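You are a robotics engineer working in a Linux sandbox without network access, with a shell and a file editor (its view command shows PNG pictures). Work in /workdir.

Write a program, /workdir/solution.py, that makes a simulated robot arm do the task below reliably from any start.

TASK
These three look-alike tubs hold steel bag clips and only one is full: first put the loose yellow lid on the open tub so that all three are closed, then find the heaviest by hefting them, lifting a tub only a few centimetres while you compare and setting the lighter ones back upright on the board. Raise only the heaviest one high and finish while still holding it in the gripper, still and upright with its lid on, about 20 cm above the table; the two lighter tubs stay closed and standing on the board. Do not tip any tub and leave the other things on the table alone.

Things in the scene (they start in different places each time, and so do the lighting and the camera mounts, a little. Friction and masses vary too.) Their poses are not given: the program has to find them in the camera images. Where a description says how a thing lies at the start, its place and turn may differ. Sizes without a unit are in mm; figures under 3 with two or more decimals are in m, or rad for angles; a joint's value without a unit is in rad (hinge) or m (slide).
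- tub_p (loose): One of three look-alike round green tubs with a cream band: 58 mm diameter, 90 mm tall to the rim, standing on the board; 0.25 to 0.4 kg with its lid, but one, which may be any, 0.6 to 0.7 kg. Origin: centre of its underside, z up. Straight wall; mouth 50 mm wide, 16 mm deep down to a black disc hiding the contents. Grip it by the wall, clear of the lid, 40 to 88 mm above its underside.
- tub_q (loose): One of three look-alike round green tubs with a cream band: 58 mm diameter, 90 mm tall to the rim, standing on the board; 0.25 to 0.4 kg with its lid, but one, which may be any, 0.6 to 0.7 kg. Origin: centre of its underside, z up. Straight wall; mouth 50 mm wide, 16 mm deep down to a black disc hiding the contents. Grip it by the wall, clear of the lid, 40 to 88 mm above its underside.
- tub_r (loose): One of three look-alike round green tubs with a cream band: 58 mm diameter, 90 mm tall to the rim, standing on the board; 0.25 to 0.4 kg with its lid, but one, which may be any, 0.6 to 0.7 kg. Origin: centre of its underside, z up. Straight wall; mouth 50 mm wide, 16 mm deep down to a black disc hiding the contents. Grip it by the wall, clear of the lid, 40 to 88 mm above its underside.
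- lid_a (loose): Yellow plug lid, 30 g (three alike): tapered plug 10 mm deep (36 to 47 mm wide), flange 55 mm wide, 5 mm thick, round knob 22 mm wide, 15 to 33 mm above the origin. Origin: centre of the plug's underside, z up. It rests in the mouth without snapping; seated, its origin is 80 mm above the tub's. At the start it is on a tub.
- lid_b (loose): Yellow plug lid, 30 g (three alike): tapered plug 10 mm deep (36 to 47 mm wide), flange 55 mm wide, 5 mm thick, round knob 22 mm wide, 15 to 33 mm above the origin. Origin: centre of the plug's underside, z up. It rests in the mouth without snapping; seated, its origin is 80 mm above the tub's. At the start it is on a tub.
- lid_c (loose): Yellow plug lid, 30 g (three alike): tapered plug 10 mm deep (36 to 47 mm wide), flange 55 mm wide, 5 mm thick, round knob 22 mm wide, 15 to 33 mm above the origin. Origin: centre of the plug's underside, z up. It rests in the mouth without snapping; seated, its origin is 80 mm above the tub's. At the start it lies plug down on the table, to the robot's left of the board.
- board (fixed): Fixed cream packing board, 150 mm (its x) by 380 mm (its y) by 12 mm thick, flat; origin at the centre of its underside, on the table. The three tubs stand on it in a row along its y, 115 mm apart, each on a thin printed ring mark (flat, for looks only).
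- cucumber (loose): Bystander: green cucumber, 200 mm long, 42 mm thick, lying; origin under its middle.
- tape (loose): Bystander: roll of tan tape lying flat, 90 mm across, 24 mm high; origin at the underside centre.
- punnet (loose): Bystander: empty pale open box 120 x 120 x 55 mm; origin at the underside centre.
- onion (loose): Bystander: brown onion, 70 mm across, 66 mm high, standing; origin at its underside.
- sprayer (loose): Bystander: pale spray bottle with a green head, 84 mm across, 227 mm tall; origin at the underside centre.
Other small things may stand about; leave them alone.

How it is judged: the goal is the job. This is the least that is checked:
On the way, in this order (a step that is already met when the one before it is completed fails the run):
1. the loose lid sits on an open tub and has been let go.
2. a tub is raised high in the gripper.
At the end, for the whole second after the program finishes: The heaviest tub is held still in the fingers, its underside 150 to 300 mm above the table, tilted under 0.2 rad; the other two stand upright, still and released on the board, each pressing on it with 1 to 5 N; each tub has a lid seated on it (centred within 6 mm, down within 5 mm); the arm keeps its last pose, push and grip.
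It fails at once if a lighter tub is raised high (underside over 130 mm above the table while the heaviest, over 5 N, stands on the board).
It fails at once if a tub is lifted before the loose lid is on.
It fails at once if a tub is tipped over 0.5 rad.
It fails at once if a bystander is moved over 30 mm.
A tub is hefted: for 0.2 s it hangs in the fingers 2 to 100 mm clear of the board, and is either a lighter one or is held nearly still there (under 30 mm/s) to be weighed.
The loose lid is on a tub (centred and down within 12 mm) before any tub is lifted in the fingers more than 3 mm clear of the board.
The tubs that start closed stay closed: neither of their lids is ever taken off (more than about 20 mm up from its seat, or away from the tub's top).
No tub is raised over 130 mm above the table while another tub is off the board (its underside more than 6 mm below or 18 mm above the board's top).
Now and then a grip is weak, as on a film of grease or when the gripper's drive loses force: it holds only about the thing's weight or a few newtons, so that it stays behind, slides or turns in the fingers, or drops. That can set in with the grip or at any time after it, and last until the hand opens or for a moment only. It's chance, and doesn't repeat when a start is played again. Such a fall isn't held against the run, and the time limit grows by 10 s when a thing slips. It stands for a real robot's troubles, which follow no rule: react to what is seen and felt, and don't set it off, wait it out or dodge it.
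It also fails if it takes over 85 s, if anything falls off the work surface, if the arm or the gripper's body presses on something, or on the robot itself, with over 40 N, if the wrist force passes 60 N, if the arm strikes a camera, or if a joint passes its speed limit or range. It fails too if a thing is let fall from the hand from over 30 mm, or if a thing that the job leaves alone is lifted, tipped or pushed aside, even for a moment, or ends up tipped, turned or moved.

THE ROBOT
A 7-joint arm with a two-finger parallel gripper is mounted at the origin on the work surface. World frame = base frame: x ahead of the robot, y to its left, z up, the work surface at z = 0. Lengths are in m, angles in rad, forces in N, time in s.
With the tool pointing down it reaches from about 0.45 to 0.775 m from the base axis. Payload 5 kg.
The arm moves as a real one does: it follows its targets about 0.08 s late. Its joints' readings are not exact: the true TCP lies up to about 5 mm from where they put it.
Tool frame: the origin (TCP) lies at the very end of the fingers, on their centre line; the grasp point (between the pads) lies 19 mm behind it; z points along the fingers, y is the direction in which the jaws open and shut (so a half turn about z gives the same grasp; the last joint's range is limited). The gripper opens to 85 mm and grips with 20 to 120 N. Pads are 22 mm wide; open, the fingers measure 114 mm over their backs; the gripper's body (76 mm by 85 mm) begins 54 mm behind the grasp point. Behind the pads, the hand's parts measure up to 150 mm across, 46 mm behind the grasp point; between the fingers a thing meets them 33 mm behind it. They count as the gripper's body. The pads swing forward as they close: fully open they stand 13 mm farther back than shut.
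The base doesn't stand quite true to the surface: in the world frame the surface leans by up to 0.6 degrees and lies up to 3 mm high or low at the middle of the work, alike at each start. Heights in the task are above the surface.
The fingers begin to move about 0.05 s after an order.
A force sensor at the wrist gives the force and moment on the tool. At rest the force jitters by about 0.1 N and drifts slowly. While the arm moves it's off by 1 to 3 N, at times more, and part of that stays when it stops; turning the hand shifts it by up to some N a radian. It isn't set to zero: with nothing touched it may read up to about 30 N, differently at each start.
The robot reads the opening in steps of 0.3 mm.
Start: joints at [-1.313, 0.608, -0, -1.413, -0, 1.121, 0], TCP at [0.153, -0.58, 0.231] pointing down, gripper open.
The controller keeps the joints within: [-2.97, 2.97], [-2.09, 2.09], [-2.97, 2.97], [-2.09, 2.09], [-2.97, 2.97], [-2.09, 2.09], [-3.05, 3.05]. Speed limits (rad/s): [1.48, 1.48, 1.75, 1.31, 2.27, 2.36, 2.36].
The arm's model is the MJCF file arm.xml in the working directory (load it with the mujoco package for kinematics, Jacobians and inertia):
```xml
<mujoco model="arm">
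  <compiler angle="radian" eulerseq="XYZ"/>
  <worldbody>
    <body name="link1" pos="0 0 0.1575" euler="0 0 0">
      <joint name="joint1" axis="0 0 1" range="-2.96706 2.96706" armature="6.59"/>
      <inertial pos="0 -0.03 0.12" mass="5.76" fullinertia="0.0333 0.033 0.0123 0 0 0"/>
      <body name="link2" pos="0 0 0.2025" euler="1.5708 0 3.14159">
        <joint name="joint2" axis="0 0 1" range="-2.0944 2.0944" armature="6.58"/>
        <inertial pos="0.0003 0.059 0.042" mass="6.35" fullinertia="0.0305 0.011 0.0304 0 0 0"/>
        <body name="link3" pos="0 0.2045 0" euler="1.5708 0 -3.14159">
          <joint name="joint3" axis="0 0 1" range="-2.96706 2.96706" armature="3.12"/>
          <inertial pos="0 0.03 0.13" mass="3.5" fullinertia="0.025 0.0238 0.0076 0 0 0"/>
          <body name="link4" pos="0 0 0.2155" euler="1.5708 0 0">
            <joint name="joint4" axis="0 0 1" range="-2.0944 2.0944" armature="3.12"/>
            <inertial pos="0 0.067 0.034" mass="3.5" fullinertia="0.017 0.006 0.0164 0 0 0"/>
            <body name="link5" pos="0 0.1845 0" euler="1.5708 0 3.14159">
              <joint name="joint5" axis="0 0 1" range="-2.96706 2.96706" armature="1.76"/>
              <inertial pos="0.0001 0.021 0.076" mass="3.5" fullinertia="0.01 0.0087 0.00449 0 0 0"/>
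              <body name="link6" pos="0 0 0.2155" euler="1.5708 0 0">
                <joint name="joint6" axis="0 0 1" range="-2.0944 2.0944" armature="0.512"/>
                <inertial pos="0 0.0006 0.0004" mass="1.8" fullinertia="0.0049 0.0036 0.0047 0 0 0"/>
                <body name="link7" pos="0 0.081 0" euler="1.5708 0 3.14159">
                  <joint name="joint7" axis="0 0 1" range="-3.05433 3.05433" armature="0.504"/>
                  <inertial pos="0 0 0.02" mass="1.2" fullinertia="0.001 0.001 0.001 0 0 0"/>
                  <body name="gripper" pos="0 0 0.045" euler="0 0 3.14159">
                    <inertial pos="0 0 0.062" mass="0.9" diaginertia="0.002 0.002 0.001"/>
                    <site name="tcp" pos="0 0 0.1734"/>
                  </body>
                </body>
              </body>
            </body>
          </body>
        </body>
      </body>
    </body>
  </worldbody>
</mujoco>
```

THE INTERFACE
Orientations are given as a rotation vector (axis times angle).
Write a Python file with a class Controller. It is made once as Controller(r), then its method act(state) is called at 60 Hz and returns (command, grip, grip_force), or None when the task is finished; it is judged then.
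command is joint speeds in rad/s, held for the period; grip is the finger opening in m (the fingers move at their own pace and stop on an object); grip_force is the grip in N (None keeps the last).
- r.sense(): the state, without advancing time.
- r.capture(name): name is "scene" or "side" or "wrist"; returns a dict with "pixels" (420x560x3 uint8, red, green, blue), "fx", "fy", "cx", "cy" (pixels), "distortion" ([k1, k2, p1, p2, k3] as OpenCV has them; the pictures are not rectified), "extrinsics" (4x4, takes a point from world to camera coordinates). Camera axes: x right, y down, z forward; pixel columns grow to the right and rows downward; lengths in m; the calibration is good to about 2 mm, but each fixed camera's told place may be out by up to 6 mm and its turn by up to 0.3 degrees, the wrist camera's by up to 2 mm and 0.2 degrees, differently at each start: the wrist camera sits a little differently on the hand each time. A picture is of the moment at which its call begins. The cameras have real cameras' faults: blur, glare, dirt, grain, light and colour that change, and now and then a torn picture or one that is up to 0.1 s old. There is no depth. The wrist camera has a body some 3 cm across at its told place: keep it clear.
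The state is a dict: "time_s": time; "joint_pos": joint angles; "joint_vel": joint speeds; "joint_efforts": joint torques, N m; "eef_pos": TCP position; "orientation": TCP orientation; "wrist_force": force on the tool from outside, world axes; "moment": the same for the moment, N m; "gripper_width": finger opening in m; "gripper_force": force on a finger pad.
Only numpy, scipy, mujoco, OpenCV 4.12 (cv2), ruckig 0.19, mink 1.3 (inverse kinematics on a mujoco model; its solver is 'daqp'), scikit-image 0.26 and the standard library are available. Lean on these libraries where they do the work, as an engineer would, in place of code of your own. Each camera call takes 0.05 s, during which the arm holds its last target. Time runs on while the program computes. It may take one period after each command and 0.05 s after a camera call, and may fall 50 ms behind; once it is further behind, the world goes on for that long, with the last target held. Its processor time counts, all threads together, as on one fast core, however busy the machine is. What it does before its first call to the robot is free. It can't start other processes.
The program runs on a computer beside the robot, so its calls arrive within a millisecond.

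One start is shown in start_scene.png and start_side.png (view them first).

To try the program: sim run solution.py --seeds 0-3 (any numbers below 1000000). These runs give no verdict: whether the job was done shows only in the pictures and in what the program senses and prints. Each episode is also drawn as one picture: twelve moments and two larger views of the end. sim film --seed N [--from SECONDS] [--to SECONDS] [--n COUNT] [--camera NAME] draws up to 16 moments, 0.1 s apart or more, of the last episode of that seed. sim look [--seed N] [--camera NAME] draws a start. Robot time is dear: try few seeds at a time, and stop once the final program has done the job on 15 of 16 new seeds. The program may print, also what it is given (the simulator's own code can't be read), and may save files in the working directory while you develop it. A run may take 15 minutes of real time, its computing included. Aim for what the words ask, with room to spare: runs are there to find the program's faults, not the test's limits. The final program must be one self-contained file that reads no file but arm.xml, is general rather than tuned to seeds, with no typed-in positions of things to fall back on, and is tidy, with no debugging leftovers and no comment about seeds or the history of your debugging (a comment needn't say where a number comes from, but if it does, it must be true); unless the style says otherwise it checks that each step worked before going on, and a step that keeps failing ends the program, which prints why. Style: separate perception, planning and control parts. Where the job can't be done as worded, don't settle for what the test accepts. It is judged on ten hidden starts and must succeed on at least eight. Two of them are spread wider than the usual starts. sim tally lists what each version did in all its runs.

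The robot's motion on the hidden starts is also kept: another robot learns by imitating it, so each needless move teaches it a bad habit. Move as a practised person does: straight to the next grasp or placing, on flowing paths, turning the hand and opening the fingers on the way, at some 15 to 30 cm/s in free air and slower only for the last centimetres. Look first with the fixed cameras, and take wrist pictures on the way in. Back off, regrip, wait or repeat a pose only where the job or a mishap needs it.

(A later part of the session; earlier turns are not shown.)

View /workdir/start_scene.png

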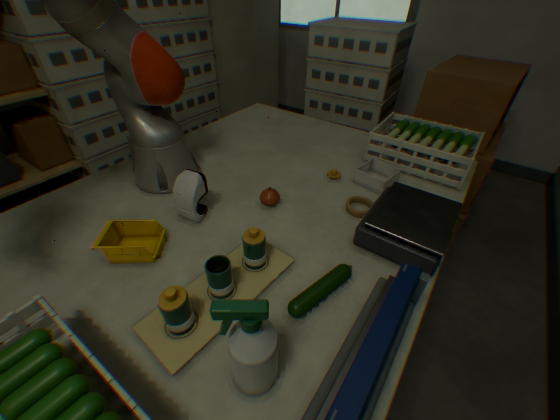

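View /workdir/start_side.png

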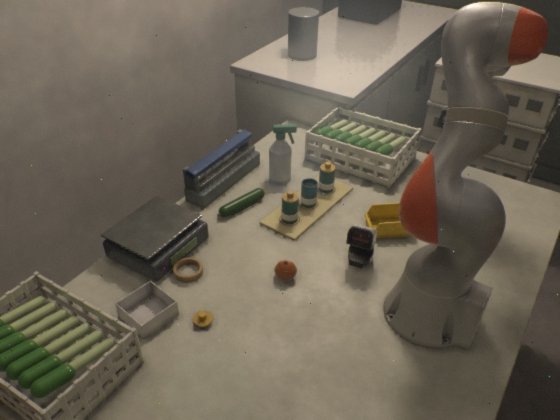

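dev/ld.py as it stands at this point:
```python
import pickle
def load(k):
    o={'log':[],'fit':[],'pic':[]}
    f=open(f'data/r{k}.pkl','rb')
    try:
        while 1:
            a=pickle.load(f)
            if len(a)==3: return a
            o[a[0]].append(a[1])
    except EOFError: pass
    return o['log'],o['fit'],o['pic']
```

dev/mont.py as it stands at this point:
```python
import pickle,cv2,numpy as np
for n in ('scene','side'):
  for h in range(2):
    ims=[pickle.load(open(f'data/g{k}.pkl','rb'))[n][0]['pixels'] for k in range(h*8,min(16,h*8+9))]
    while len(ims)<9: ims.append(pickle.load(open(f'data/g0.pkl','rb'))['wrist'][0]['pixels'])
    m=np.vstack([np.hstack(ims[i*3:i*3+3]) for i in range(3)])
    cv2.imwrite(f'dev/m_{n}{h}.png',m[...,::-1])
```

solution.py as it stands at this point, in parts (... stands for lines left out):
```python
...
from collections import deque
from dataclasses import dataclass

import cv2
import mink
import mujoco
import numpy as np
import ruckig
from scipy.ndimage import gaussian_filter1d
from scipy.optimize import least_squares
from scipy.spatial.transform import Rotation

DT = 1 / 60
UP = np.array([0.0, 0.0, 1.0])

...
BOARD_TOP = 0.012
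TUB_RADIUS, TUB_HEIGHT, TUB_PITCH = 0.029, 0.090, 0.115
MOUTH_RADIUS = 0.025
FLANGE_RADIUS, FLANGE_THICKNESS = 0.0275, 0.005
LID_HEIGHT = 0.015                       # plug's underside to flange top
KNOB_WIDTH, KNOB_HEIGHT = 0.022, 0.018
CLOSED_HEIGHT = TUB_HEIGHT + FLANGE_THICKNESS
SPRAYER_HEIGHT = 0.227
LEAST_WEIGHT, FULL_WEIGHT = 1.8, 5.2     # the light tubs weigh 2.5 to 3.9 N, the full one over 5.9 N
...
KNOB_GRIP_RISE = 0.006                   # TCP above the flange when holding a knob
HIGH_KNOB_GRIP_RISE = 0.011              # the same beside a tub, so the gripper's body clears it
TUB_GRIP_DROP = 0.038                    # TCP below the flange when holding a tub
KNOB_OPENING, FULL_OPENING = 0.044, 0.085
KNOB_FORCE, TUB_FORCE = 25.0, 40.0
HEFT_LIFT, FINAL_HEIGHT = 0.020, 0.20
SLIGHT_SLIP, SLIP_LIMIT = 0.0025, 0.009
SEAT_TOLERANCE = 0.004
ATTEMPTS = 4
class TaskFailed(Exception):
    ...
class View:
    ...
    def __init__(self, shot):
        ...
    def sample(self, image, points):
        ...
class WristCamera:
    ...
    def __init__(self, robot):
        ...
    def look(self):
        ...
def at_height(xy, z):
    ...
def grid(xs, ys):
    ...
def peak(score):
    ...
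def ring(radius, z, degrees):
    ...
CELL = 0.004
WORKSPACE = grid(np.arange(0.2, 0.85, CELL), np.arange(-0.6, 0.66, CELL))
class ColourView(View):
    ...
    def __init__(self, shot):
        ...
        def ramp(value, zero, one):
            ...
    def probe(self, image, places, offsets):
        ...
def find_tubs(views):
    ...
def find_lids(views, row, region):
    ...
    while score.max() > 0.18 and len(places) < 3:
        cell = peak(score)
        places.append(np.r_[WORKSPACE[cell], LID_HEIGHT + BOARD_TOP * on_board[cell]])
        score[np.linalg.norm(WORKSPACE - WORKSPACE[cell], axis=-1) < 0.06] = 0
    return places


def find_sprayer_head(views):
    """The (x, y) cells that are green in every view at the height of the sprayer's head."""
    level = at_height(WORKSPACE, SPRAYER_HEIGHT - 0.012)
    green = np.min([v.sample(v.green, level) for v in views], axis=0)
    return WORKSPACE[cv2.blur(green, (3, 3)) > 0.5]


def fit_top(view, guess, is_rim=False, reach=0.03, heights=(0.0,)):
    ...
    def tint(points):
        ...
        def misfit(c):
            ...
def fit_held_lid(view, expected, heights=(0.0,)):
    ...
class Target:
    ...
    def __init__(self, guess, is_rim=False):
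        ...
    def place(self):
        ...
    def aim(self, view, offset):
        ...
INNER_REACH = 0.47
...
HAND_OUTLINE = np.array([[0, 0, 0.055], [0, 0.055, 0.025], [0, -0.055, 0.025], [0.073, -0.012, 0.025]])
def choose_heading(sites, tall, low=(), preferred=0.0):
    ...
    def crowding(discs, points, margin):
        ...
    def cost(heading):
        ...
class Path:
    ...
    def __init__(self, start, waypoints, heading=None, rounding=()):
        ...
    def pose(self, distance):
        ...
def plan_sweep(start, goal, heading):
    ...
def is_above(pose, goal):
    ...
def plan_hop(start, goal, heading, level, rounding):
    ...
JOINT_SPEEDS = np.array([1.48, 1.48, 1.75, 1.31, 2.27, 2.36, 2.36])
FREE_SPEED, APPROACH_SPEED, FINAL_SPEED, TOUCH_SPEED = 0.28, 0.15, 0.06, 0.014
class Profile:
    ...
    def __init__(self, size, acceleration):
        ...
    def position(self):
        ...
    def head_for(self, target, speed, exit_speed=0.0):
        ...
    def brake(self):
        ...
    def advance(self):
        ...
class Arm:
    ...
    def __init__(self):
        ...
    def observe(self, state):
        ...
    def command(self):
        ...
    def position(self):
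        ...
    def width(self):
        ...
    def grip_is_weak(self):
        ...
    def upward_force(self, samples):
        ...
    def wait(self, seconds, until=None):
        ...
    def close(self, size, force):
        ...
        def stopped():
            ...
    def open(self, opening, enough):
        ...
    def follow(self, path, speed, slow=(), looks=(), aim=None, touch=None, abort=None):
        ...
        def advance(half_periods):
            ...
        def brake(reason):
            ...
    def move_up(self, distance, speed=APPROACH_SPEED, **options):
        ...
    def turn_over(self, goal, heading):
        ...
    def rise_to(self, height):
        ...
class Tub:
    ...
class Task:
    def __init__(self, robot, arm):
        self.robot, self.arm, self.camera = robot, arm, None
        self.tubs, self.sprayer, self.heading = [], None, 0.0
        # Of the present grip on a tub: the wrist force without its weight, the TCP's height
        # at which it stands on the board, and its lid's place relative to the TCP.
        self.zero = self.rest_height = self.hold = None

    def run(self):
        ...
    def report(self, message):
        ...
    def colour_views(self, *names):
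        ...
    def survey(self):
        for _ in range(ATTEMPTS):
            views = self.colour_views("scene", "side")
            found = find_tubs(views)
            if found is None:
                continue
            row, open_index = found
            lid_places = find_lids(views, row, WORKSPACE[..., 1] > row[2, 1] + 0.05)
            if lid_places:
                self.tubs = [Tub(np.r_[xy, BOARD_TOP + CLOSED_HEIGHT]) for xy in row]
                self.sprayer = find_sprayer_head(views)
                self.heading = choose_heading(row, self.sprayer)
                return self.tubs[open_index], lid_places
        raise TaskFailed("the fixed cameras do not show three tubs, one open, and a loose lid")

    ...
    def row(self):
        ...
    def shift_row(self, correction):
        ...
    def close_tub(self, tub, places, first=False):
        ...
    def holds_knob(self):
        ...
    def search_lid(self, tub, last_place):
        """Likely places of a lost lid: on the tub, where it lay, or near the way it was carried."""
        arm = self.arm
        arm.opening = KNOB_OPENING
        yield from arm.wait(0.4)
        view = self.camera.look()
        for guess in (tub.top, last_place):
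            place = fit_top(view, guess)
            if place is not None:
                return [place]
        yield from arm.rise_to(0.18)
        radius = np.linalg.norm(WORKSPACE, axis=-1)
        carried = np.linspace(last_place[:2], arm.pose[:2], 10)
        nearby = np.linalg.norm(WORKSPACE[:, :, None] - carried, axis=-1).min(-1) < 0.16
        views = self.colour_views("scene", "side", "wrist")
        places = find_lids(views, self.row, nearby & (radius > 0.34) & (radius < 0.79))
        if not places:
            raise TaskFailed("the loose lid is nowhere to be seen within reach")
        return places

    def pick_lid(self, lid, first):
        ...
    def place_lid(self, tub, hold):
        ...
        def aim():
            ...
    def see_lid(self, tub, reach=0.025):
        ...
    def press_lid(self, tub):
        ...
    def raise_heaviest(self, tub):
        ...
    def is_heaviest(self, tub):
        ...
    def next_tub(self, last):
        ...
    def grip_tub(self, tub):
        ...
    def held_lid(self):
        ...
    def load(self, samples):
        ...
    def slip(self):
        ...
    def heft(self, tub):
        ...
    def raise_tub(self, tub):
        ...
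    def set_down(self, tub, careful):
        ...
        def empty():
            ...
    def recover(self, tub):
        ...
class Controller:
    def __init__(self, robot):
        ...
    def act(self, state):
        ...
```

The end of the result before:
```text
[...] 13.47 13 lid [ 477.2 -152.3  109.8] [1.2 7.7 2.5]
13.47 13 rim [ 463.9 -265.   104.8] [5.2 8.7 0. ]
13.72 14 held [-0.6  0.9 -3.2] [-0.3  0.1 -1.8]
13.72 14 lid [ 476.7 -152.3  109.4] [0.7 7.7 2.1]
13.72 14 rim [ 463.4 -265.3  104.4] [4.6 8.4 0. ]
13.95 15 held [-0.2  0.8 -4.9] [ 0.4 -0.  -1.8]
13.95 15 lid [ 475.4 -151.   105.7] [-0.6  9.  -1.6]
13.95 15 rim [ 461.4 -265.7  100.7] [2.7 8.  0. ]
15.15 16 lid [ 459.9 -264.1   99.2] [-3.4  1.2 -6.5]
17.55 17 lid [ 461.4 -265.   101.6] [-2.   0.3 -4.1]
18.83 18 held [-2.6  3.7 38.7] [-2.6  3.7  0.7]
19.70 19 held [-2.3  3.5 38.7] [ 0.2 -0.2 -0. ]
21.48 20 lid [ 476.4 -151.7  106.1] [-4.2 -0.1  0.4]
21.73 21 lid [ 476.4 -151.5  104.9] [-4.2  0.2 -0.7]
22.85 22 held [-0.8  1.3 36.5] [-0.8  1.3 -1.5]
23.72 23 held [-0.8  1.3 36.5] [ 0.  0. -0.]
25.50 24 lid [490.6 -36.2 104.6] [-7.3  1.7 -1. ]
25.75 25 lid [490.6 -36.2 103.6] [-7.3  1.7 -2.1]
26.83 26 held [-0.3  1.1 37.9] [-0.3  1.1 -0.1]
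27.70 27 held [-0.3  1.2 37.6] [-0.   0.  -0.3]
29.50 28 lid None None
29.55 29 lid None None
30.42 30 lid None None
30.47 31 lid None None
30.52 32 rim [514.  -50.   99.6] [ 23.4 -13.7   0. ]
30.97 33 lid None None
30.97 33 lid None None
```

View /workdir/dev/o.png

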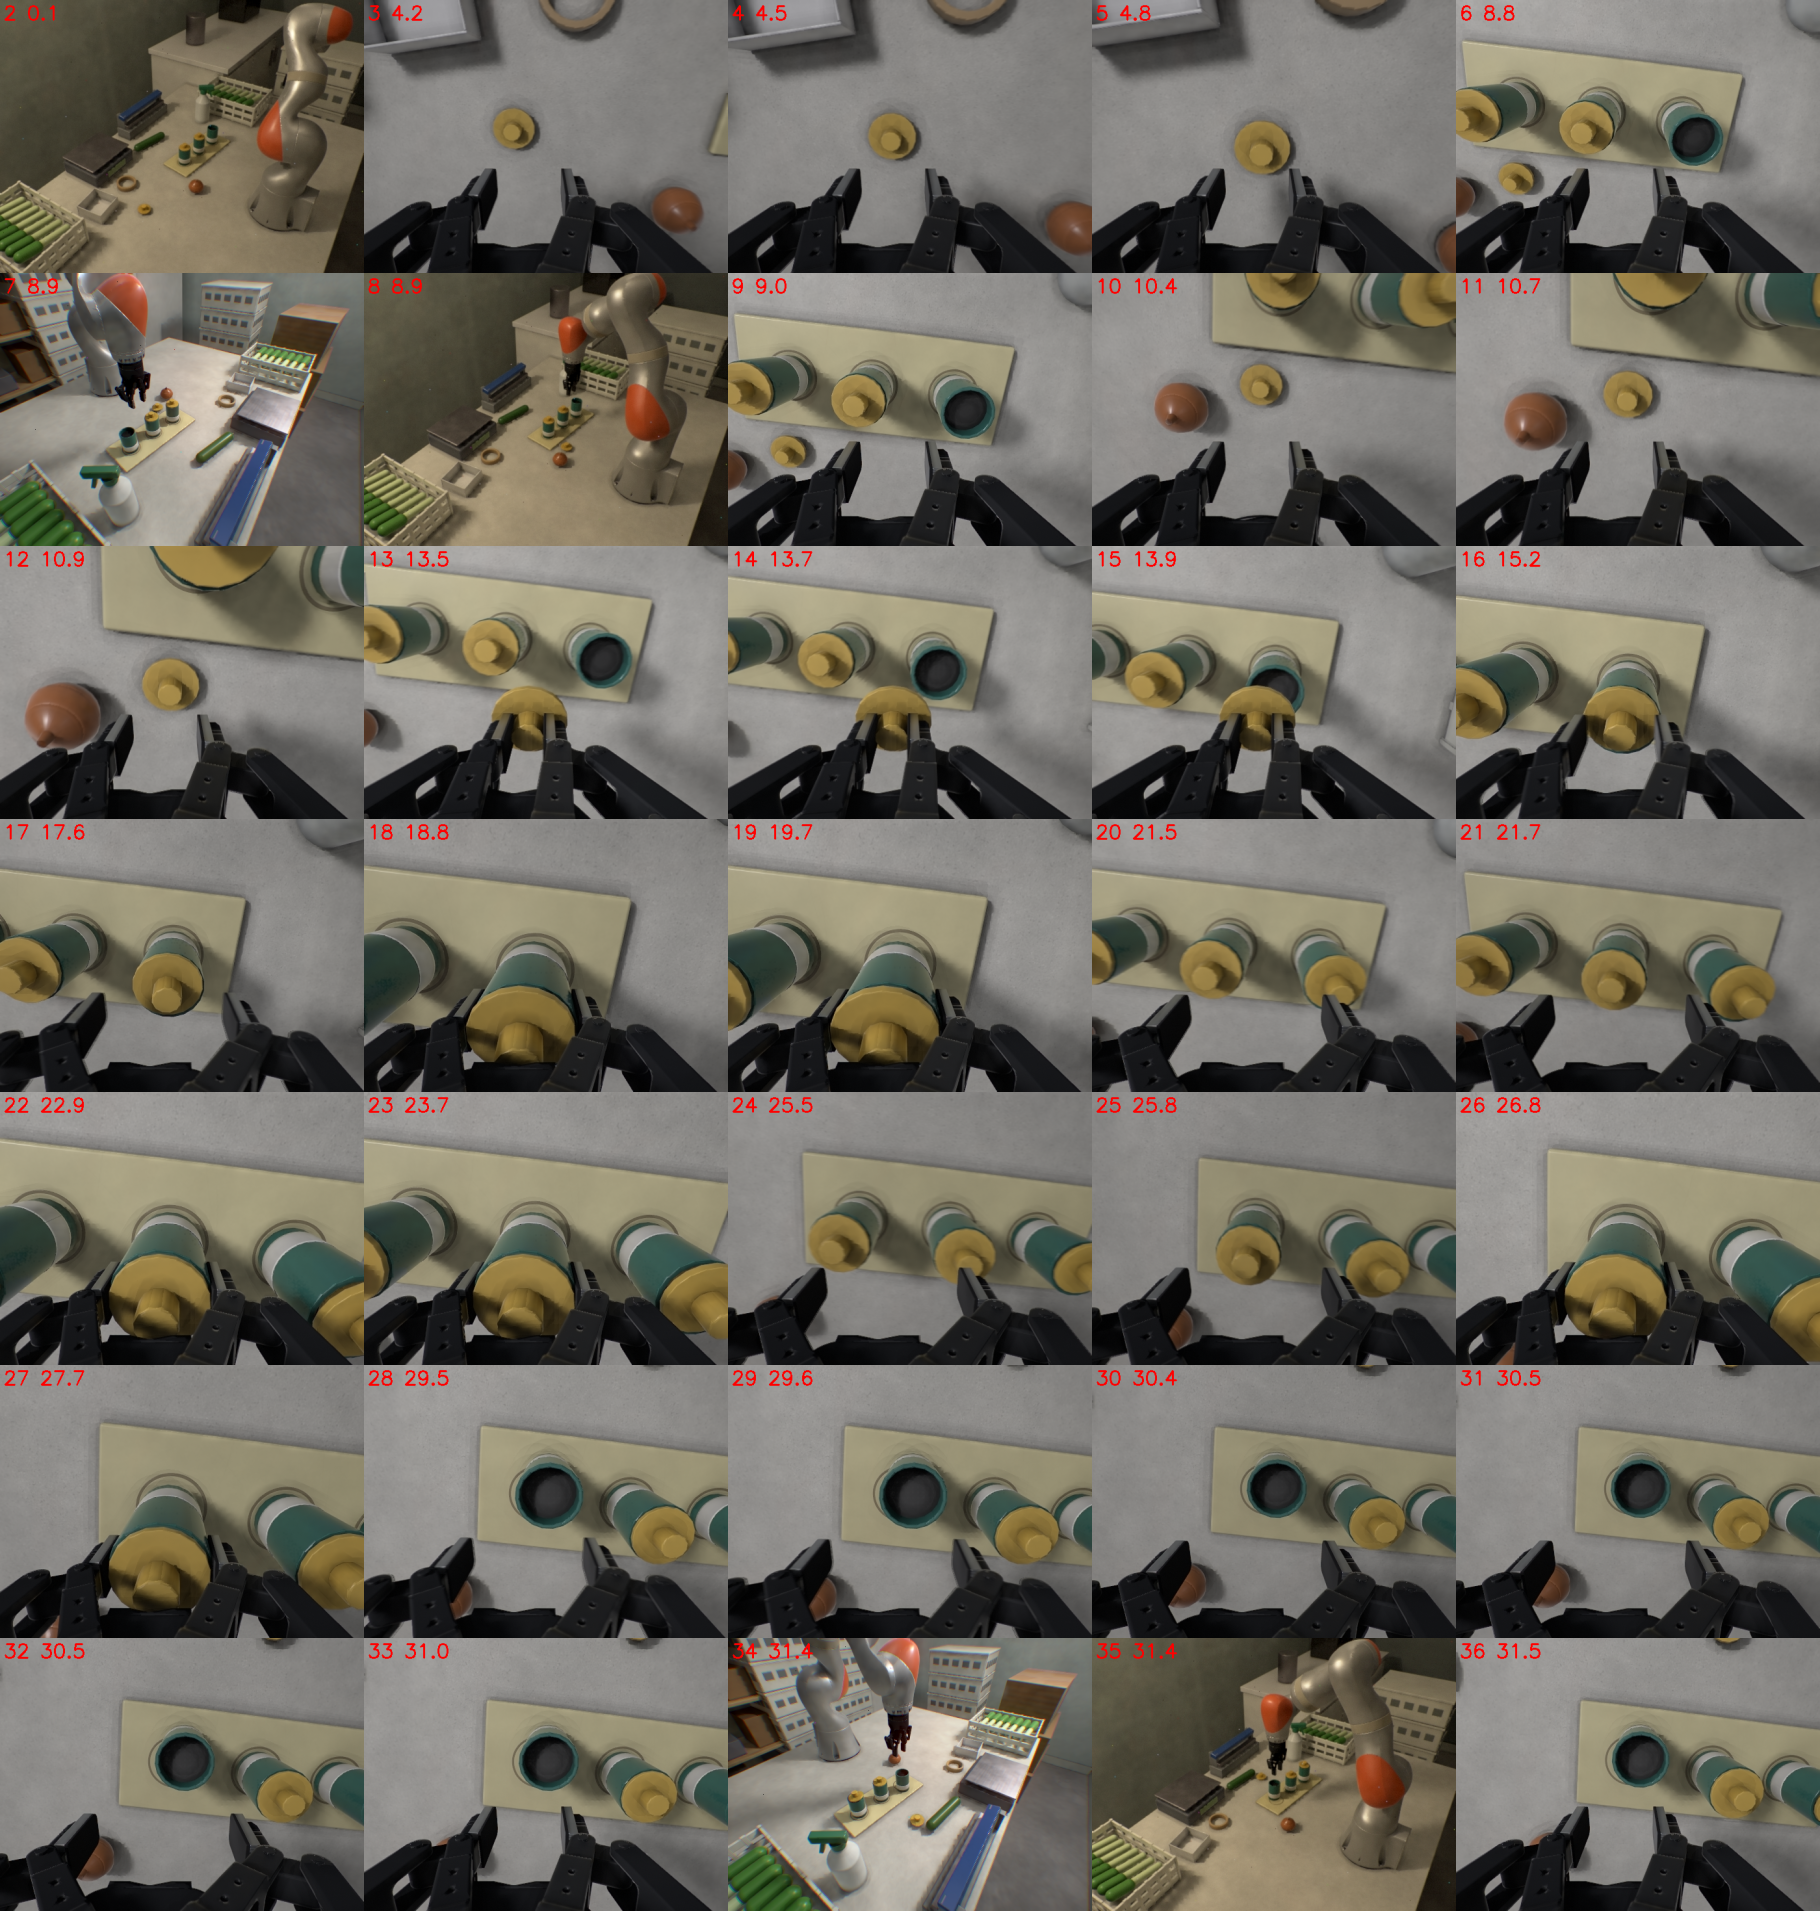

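```bash
cd /workdir; cat dev/edlib.py - > dev/ed2.py <<'E'
rep('''def find_sprayer_head(''','''def find_yellow_clutter(views, lid):
    """A mask of the workspace around yellow things on the table other than the loose `lid`."""
    yellow = np.min([v.sample(v.yellow, at_height(WORKSPACE, LID_HEIGHT)) for v in views], axis=0)
    yellow[np.linalg.norm(WORKSPACE - lid[:2], axis=-1) < 0.06] = 0
    return distance_transform_edt(cv2.blur(yellow, (7, 7)) < 0.7) * CELL < 0.09


def find_sprayer_head(''')
rep("import gaussian_filter1d","import distance_transform_edt, gaussian_filter1d")
rep("self.tubs, self.sprayer, self.heading = [], None, 0.0","self.tubs, self.sprayer, self.clutter, self.heading = [], None, None, 0.0")
rep("                self.sprayer = find_sprayer_head(views)\n","                self.sprayer = find_sprayer_head(views)\n                self.clutter = find_yellow_clutter(views, lid_places[0])\n")
between("        carried = np.linspace(","        views = self.colour_views(\"scene\", \"side\", \"wrist\")","")
rep("nearby & (radius","~self.clutter & (radius")
rep("or near the way it was carried.","or anywhere within reach.")
open('solution.py','w').write(s)
E
python dev/ed2.py; cat > dev/t2.py <<'E'
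import sys; sys.path.insert(0,'.')
import numpy as np, solution as S, pickle
from ld import load
np.set_printoptions(precision=3,suppress=True)
r=np.linalg.norm(S.WORKSPACE,axis=-1); R=(r>.34)&(r<.79)
for k in range(16):
    d=pickle.load(open(f'data/g{k}.pkl','rb')); vs=[S.ColourView(d[n][1]) for n in('scene','side')]
    row,o=S.find_tubs(vs); l=S.find_lids(vs,row,S.WORKSPACE[...,1]>row[2,1]+.05); c=S.find_yellow_clutter(vs,l[0])
    print(k,c.sum(),S.WORKSPACE[c].mean(0) if c.any() else '',S.find_lids(vs+[S.ColourView(d['wrist'][0])],row,~c&R))
for k,i in ((10,34),(10,7),(9,7),(8,7),(11,18)):
    _,_,p=load(k); vs=[S.ColourView(q[2]) for q in p[1:3]]; row,o=S.find_tubs(vs)
    l=S.find_lids(vs,row,S.WORKSPACE[...,1]>row[2,1]+.05); c=S.find_yellow_clutter(vs,l[0])
    print(k,S.find_lids([S.ColourView(q[2]) for q in p[i:i+3]],row,~c&R))
E
python dev/t2.py; sed -n '/^# -* task/,$p' solution.py
```

```text
0 3262 [ 0.284 -0.289] [array([0.4  , 0.404, 0.015]), array([ 0.62 , -0.1  ,  0.027])]
1 3499 [ 0.29  -0.294] [array([0.592, 0.32 , 0.015])]
2 399 [ 0.236 -0.563] [array([0.468, 0.312, 0.015])]
3 3464 [ 0.29  -0.295] [array([0.54 , 0.312, 0.015])]
4 3303 [ 0.287 -0.292] [array([0.564, 0.34 , 0.015]), array([ 0.24 , -0.536,  0.015]), array([0.336, 0.104, 0.015])]
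5 399 [ 0.236 -0.563] [array([0.588, 0.34 , 0.015]), array([ 0.476, -0.244,  0.027]), array([0.32 , 0.172, 0.015])]
6 399 [ 0.236 -0.563] [array([0.508, 0.224, 0.015])]
7 399 [ 0.236 -0.563] [array([0.624, 0.324, 0.015])]
8 3153 [ 0.287 -0.308] [array([0.448, 0.204, 0.015])]
9 3478 [ 0.29  -0.289] [array([0.544, 0.264, 0.015]), array([ 0.64 , -0.232,  0.027])]
10 3449 [ 0.289 -0.29 ] [array([0.376, 0.348, 0.015]), array([ 0.608, -0.44 ,  0.015]), array([ 0.62 , -0.312,  0.027])]
11 3346 [ 0.288 -0.296] [array([0.508, 0.272, 0.015]), array([ 0.604, -0.208,  0.027])]
12 3383 [ 0.29  -0.297] [array([0.536, 0.328, 0.015])]
13 399 [ 0.236 -0.563] [array([0.644, 0.256, 0.015])]
14 3342 [ 0.29  -0.295] [array([0.492, 0.184, 0.015])]
15 3317 [ 0.289 -0.3  ] [array([0.476, 0.356, 0.015]), array([ 0.564, -0.252,  0.027])]
10 [array([ 0.668, -0.168,  0.015]), array([ 0.42 , -0.308,  0.027]), array([ 0.408, -0.2  ,  0.027])]
10 [array([ 0.368, -0.012,  0.015]), array([ 0.444, -0.092,  0.027])]
9 [array([ 0.644, -0.132,  0.027]), array([ 0.64 , -0.232,  0.027])]
8 [array([ 0.356, -0.06 ,  0.015]), array([ 0.44 , -0.092,  0.027])]
11 [array([ 0.556, -0.216,  0.027]), array([ 0.652, -0.232,  0.027]), array([ 0.62 , -0.112,  0.027])]
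# ------------------------------------------------------------------------ task

@dataclass(eq=False)
class Tub:
    top: np.ndarray                      # centre of its lid's flange, when closed and standing
    weight: float | None = None


class Task:
    def __init__(self, robot, arm):
        self.robot, self.arm, self.camera = robot, arm, None
        self.tubs, self.sprayer, self.clutter, self.heading = [], None, None, 0.0
        # Of the present grip on a tub: the wrist force without its weight, the TCP's height
        # at which it stands on the board, and its lid's place relative to the TCP.
        self.zero = self.rest_height = self.hold = None

    def run(self):
        self.camera = WristCamera(self.robot)
        open_tub, lid_places = self.survey()
        yield from self.close_tub(open_tub, lid_places, first=True)
        yield from self.raise_heaviest(open_tub)

    def report(self, message):
        print(f"{self.arm.state['time_s']:5.1f} s  {message}")

    def colour_views(self, *names):
        return [ColourView(self.robot.capture(name)) for name in names]

    def survey(self):
        for _ in range(ATTEMPTS):
            views = self.colour_views("scene", "side")
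            found = find_tubs(views)
            if found is None:
                continue
            row, open_index = found
            lid_places = find_lids(views, row, WORKSPACE[..., 1] > row[2, 1] + 0.05)
            if lid_places:
                self.tubs = [Tub(np.r_[xy, BOARD_TOP + CLOSED_HEIGHT]) for xy in row]
                self.sprayer = find_sprayer_head(views)
                self.clutter = find_yellow_clutter(views, lid_places[0])
                self.heading = choose_heading(row, self.sprayer)
                return self.tubs[open_index], lid_places
        raise TaskFailed("the fixed cameras do not show three tubs, one open, and a loose lid")

    @property
    def row(self):
        return np.array([tub.top[:2] for tub in self.tubs])

    def shift_row(self, correction):
        for tub in self.tubs:
            tub.top = tub.top + correction

    # The lid

    def close_tub(self, tub, places, first=False):
        """Fetch the lid from the likeliest of `places`, or search for it, and seat it on the tub."""
        lid, hold = Target(tub.top), None
        for _ in range(ATTEMPTS + 1):
            trouble = None
            if not self.holds_knob():
                places = places or (yield from self.search_lid(tub, lid.place))
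                lid = Target(places.pop(0))
                trouble = yield from self.pick_lid(lid, first)
                hold = lid.place - self.arm.pose[:3]
                if lid.sightings:
                    places = []
                    if first:            # the lid has shown how high the table lies
                        self.shift_row((lid.place[2] - LID_HEIGHT) * UP)
                first = False
            trouble = trouble or (yield from self.place_lid(tub, hold))
            if not trouble:
                self.report("the lid is on")
                return
            self.report(trouble)
        raise TaskFailed(f"the lid could not be put on: {trouble}")

    def holds_knob(self):
        return self.arm.opening < KNOB_WIDTH and abs(self.arm.width - KNOB_WIDTH) < 0.005

    def search_lid(self, tub, last_place):
        """Likely places of a lost lid: on the tub, where it lay, or anywhere within reach."""
        arm = self.arm
        arm.opening = KNOB_OPENING
        yield from arm.wait(0.4)
        view = self.camera.look()
        for guess in (tub.top, last_place):
            place = fit_top(view, guess)
            if place is not None:
                return [place]
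        yield from arm.rise_to(0.18)
        radius = np.linalg.norm(WORKSPACE, axis=-1)
        views = self.colour_views("scene", "side", "wrist")
        places = find_lids(views, self.row, ~self.clutter & (radius > 0.34) & (radius < 0.79))
        if not places:
            raise TaskFailed("the loose lid is nowhere to be seen within reach")
        return places

    def pick_lid(self, lid, first):
        """Grip the lid by its knob. Like the other steps it returns what went wrong, if anything."""
        arm = self.arm
        standing_over = [tub.top[:2] for tub in self.tubs if tub.top[2] > lid.place[2] + 0.04]
        hemmed_in = any(np.linalg.norm(xy - lid.place[:2]) < 0.09 for xy in standing_over)
        offset = (HIGH_KNOB_GRIP_RISE if hemmed_in else KNOB_GRIP_RISE) * UP
        goal = lid.place + offset
        heading = choose_heading(goal[None, :2], self.sprayer, standing_over, self.heading)
        slow = [(0.13, APPROACH_SPEED), (0.07 if hemmed_in else 0.012, FINAL_SPEED)]
        arm.opening = KNOB_OPENING
        if first:
            path = plan_sweep(arm.pose, goal, heading)
        else:
            if abs(heading - arm.pose[3]) > 0.15:
                yield from arm.rise_to(0.15)
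                yield from arm.turn_over(goal, heading)
            elif is_above(arm.pose, goal):
                yield from arm.rise_to(goal[2] + 0.04)
            path = plan_hop(arm.pose, goal, heading, 0.17, (0.03, 0.03))
        outcome = yield from arm.follow(
            path, FREE_SPEED if first else 0.2, slow, looks=(0.13, 0.088, 0.048),
            aim=lambda: lid.aim(self.camera.look(), offset),
            touch=(0.07 if hemmed_in else 0.02, 6.0))
        if outcome == "unseen":
            return "the wrist camera shows no lid there"
        if outcome == "touched":
            yield from arm.move_up(0.004)
        width = yield from arm.close(KNOB_WIDTH, KNOB_FORCE)
        if not self.holds_knob():
            yield from arm.open(max(KNOB_OPENING, width + 0.015), width + 0.01)
            return "the fingers did not close on the knob"
        return None

    def place_lid(self, tub, hold):
        """Carry the lid over, lower it until the rim pushes back, let go and check its seat."""
        arm = self.arm
        rim = Target(tub.top - FLANGE_THICKNESS * UP, is_rim=True)
        beside = self.tubs[2 if tub is self.tubs[1] else 1]     # its lid gives the rim's height
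        overtravel = 0.005

        def aim():
            nonlocal hold
            view = self.camera.look()
            seen = fit_held_lid(view, hold)
            hold = hold if seen is None else seen
            level = fit_top(view, beside.top)
            if level is not None and abs(level[2] - tub.top[2]) < 0.012:
                rim.guess[2] = level[2] - FLANGE_THICKNESS
            return rim.aim(view, (FLANGE_THICKNESS - overtravel) * UP - hold)

        if np.linalg.norm(self.row - arm.pose[:2], axis=1).min() < 0.11 or abs(
                arm.pose[3] - self.heading) > 0.4:
            yield from arm.rise_to(0.2)      # among the tubs there is no room to swing out
            yield from arm.turn_over(tub.top, self.heading)
        path = plan_hop(arm.pose, tub.top - hold, self.heading, 0.185, (0.09, 0.05))
        outcome = yield from arm.follow(
            path, FREE_SPEED, slow=[(0.125, APPROACH_SPEED), (0.022, FINAL_SPEED), (0.009, TOUCH_SPEED)],
            looks=(0.125, 0.088, 0.052), aim=aim, touch=(0.02, 2.5),
            abort=lambda: arm.width < KNOB_WIDTH - 0.006)
        if rim.sightings:
            self.shift_row(np.r_[rim.place[:2], rim.guess[2] + FLANGE_THICKNESS] - tub.top)
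        if outcome == "aborted":
            return "the lid slipped from the fingers"
        if outcome == "unseen":
            return "the wrist camera shows no open tub there"
        yield from arm.open(FULL_OPENING, 0.045)
        lid = self.see_lid(tub)
        if lid is None or np.linalg.norm(lid[:2] - tub.top[:2]) > 0.012:
            return "the lid is not on the tub"
        if np.linalg.norm(lid[:2] - tub.top[:2]) > 0.0045 or abs(lid[2] - tub.top[2]) > SEAT_TOLERANCE:
            return (yield from self.press_lid(tub))
        tub.top = lid
        return None

    def see_lid(self, tub, reach=0.025):
        for _ in range(2):
            lid = fit_top(self.camera.look(), tub.top, reach=reach)
            if lid is not None:
                return lid
        return None

    def press_lid(self, tub):
        """Seat a lid that is wedged at a slant by pressing on its knob with the shut fingers."""
        arm = self.arm
        self.report("the lid sits askew: pressing it down")
        above = tub.top + (KNOB_HEIGHT + 0.012) * UP
        yield from arm.rise_to(above[2])
        arm.opening = 0.0
        yield from arm.follow(Path(arm.pose, [above]), APPROACH_SPEED)
        yield from arm.wait(1.0, lambda: arm.width < 0.004)
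        yield from arm.move_up(-0.02, TOUCH_SPEED, touch=(0.019, 12.0))
        arm.opening = FULL_OPENING
        yield from arm.wait(1.0, lambda: arm.width > 0.075)
        lid = self.see_lid(tub)
        if lid is None or np.abs(lid - tub.top).max() > 2 * SEAT_TOLERANCE:
            return "the lid will not seat"
        tub.top = lid
        return None

    # The tubs

    def raise_heaviest(self, tub):
        """Heft the tubs, nearest first, until the full one is in the hand; then raise it."""
        mishaps = 0
        while mishaps <= ATTEMPTS:
            trouble = yield from self.grip_tub(tub)
            if not trouble:
                trouble = yield from self.heft(tub)
            if not trouble and self.is_heaviest(tub):
                trouble = yield from self.raise_tub(tub)
                if not trouble:
                    self.report("holding the heaviest tub")
                    return
            if trouble:
                self.report(trouble)
                mishaps += 1
            yield from self.set_down(tub, careful=bool(trouble))
            if trouble:
                yield from self.recover(tub)
            else:
                tub = self.next_tub(tub)
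        raise TaskFailed(f"the tub could not be held: {trouble}")

    def is_heaviest(self, tub):
        """Only one tub is full, so a full tub's weight settles it; else all are compared."""
        weights = [t.weight for t in self.tubs]
        return tub.weight > FULL_WEIGHT or (None not in weights and tub.weight == max(weights))

    def next_tub(self, last):
        waiting = [t for t in reversed(self.tubs) if t.weight is None]
        if waiting:
            return min(waiting, key=lambda t: round(np.linalg.norm(t.top - last.top) / TUB_PITCH))
        return max(self.tubs, key=lambda t: t.weight)

    def grip_tub(self, tub):
        """Close on the tub's wall, zeroing the wrist force just before the pads touch."""
        arm, lid = self.arm, Target(tub.top)
        goal = tub.top - TUB_GRIP_DROP * UP
        arm.opening = FULL_OPENING
        lid.sightings = [tub.top] * 2    # already known from the row: only two pictures outvote it
        outcome = yield from arm.follow(
            plan_hop(arm.pose, goal, self.heading, 0.152, (0.04, 0.04)), 0.2,
            slow=[(0.10, APPROACH_SPEED)], looks=() if is_above(arm.pose, goal) else (0.105, 0.068),
            aim=lambda: lid.aim(self.camera.look(), -TUB_GRIP_DROP * UP), touch=(0.045, 8.0))
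        if outcome == "touched":
            return "the fingers met the tub on the way down"
        tub.top = lid.place
        yield from arm.wait(0.05)
        arm.opening = 2 * TUB_RADIUS + 0.004
        yield from arm.wait(0.15)
        self.zero, self.rest_height = arm.upward_force(7), arm.pose[2]
        width = yield from arm.close(2 * TUB_RADIUS, TUB_FORCE)
        if abs(width - 2 * TUB_RADIUS) > 0.005:
            return "the fingers did not close on the tub's wall"
        self.hold = TUB_GRIP_DROP * UP
        self.hold = self.held_lid()
        return "the gripped tub's lid is not to be seen" if self.hold is None else None

    def held_lid(self):
        for _ in range(2):
            seen = fit_held_lid(self.camera.look(), self.hold, heights=(0.0, -0.01))
            if seen is not None:
                return seen
        return None

    def load(self, samples):
        return self.zero - self.arm.upward_force(samples)

    def slip(self):
        """How far the held tub has moved since the last look; infinite if it needs a new grip."""
        seen = self.held_lid()
        if seen is None:
            return np.inf
        moved, self.hold = seen - self.hold, seen
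        self.rest_height -= moved[2]
        secure = np.linalg.norm(seen - TUB_GRIP_DROP * UP) < SLIP_LIMIT and not self.arm.grip_is_weak
        return np.linalg.norm(moved) if secure else np.inf

    def heft(self, tub):
        yield from self.arm.move_up(HEFT_LIFT)
        yield from self.arm.wait(0.35)
        weight, slip = self.load(13), self.slip()
        if weight < LEAST_WEIGHT or slip > SLIP_LIMIT:
            return "the tub slipped while it was hefted"
        tub.weight = weight
        self.report(f"tub {self.tubs.index(tub) + 1} weighs {weight:.2f} N")
        if slip > SLIGHT_SLIP and self.is_heaviest(tub):
            return "the grip gave a little, too much to raise the tub with it"
        return None

    def raise_tub(self, tub):
        arm = self.arm
        rise = self.rest_height + FINAL_HEIGHT - BOARD_TOP - arm.pose[2]
        outcome = yield from arm.move_up(
            rise, 0.2, abort=lambda: arm.grip_is_weak or self.load(5) < 0.3 * tub.weight)
        if outcome == "arrived":
            yield from arm.wait(0.2)
            carried, slip = self.load(7), self.slip()
            if SLIGHT_SLIP < slip < SLIP_LIMIT:      # it moved on the way: see if it still does
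                yield from arm.wait(0.2)
                slip = 2 * self.slip()
            if abs(carried - tub.weight) < 1.5 and slip < SLIGHT_SLIP:
                return None
        return "the tub slipped while it was raised"

    def set_down(self, tub, careful):
        """Stand the tub on the board and let go; after a mishap, feel for the board."""
        arm = self.arm

        def empty():
            return arm.width < KNOB_WIDTH - 0.005

        if arm.opening < FULL_OPENING and not empty() and arm.pose[2] > self.rest_height + 0.002:
            slow = [(0.045, FINAL_SPEED), (0.022, 0.02)] if careful else [(0.002, TOUCH_SPEED)]
            yield from arm.move_up(self.rest_height + 0.0006 - arm.pose[2], 0.25, slow=slow,
                                   touch=(0.045, 9.0), abort=empty)
        yield from arm.open(FULL_OPENING, 0.072)

    def recover(self, tub):
        """After a mishap, find the tub again and see to its lid."""
        arm = self.arm
        lid = self.see_lid(tub)
        if lid is None:
            yield from arm.rise_to(0.17)
            yield from arm.wait(0.3)
            lid = self.see_lid(tub, reach=0.05)
        if lid is not None and abs(lid[2] - tub.top[2]) < 0.02:
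            askew = abs(lid[2] - tub.top[2]) > SEAT_TOLERANCE
            tub.top = np.r_[lid[:2], tub.top[2]]
            if not askew or not (yield from self.press_lid(tub)):
                return
        else:
            rim = fit_top(self.camera.look(), tub.top - FLANGE_THICKNESS * UP, is_rim=True, reach=0.05)
            if rim is None:
                raise TaskFailed("the tub is no longer to be seen standing on the board")
            tub.top = rim + FLANGE_THICKNESS * UP
            self.report("the tub has lost its lid")
        yield from self.close_tub(tub, [])


class Controller:
    def __init__(self, robot):
        self.arm = Arm()
        self.task = Task(robot, self.arm)
        self.steps = self.task.run()

    def act(self, state):
        self.arm.observe(state)
        try:
            next(self.steps)
        except StopIteration:
            return None
        except TaskFailed as reason:
            print(f"Stopped: {reason}.")
            return None
        return self.arm.command()
```

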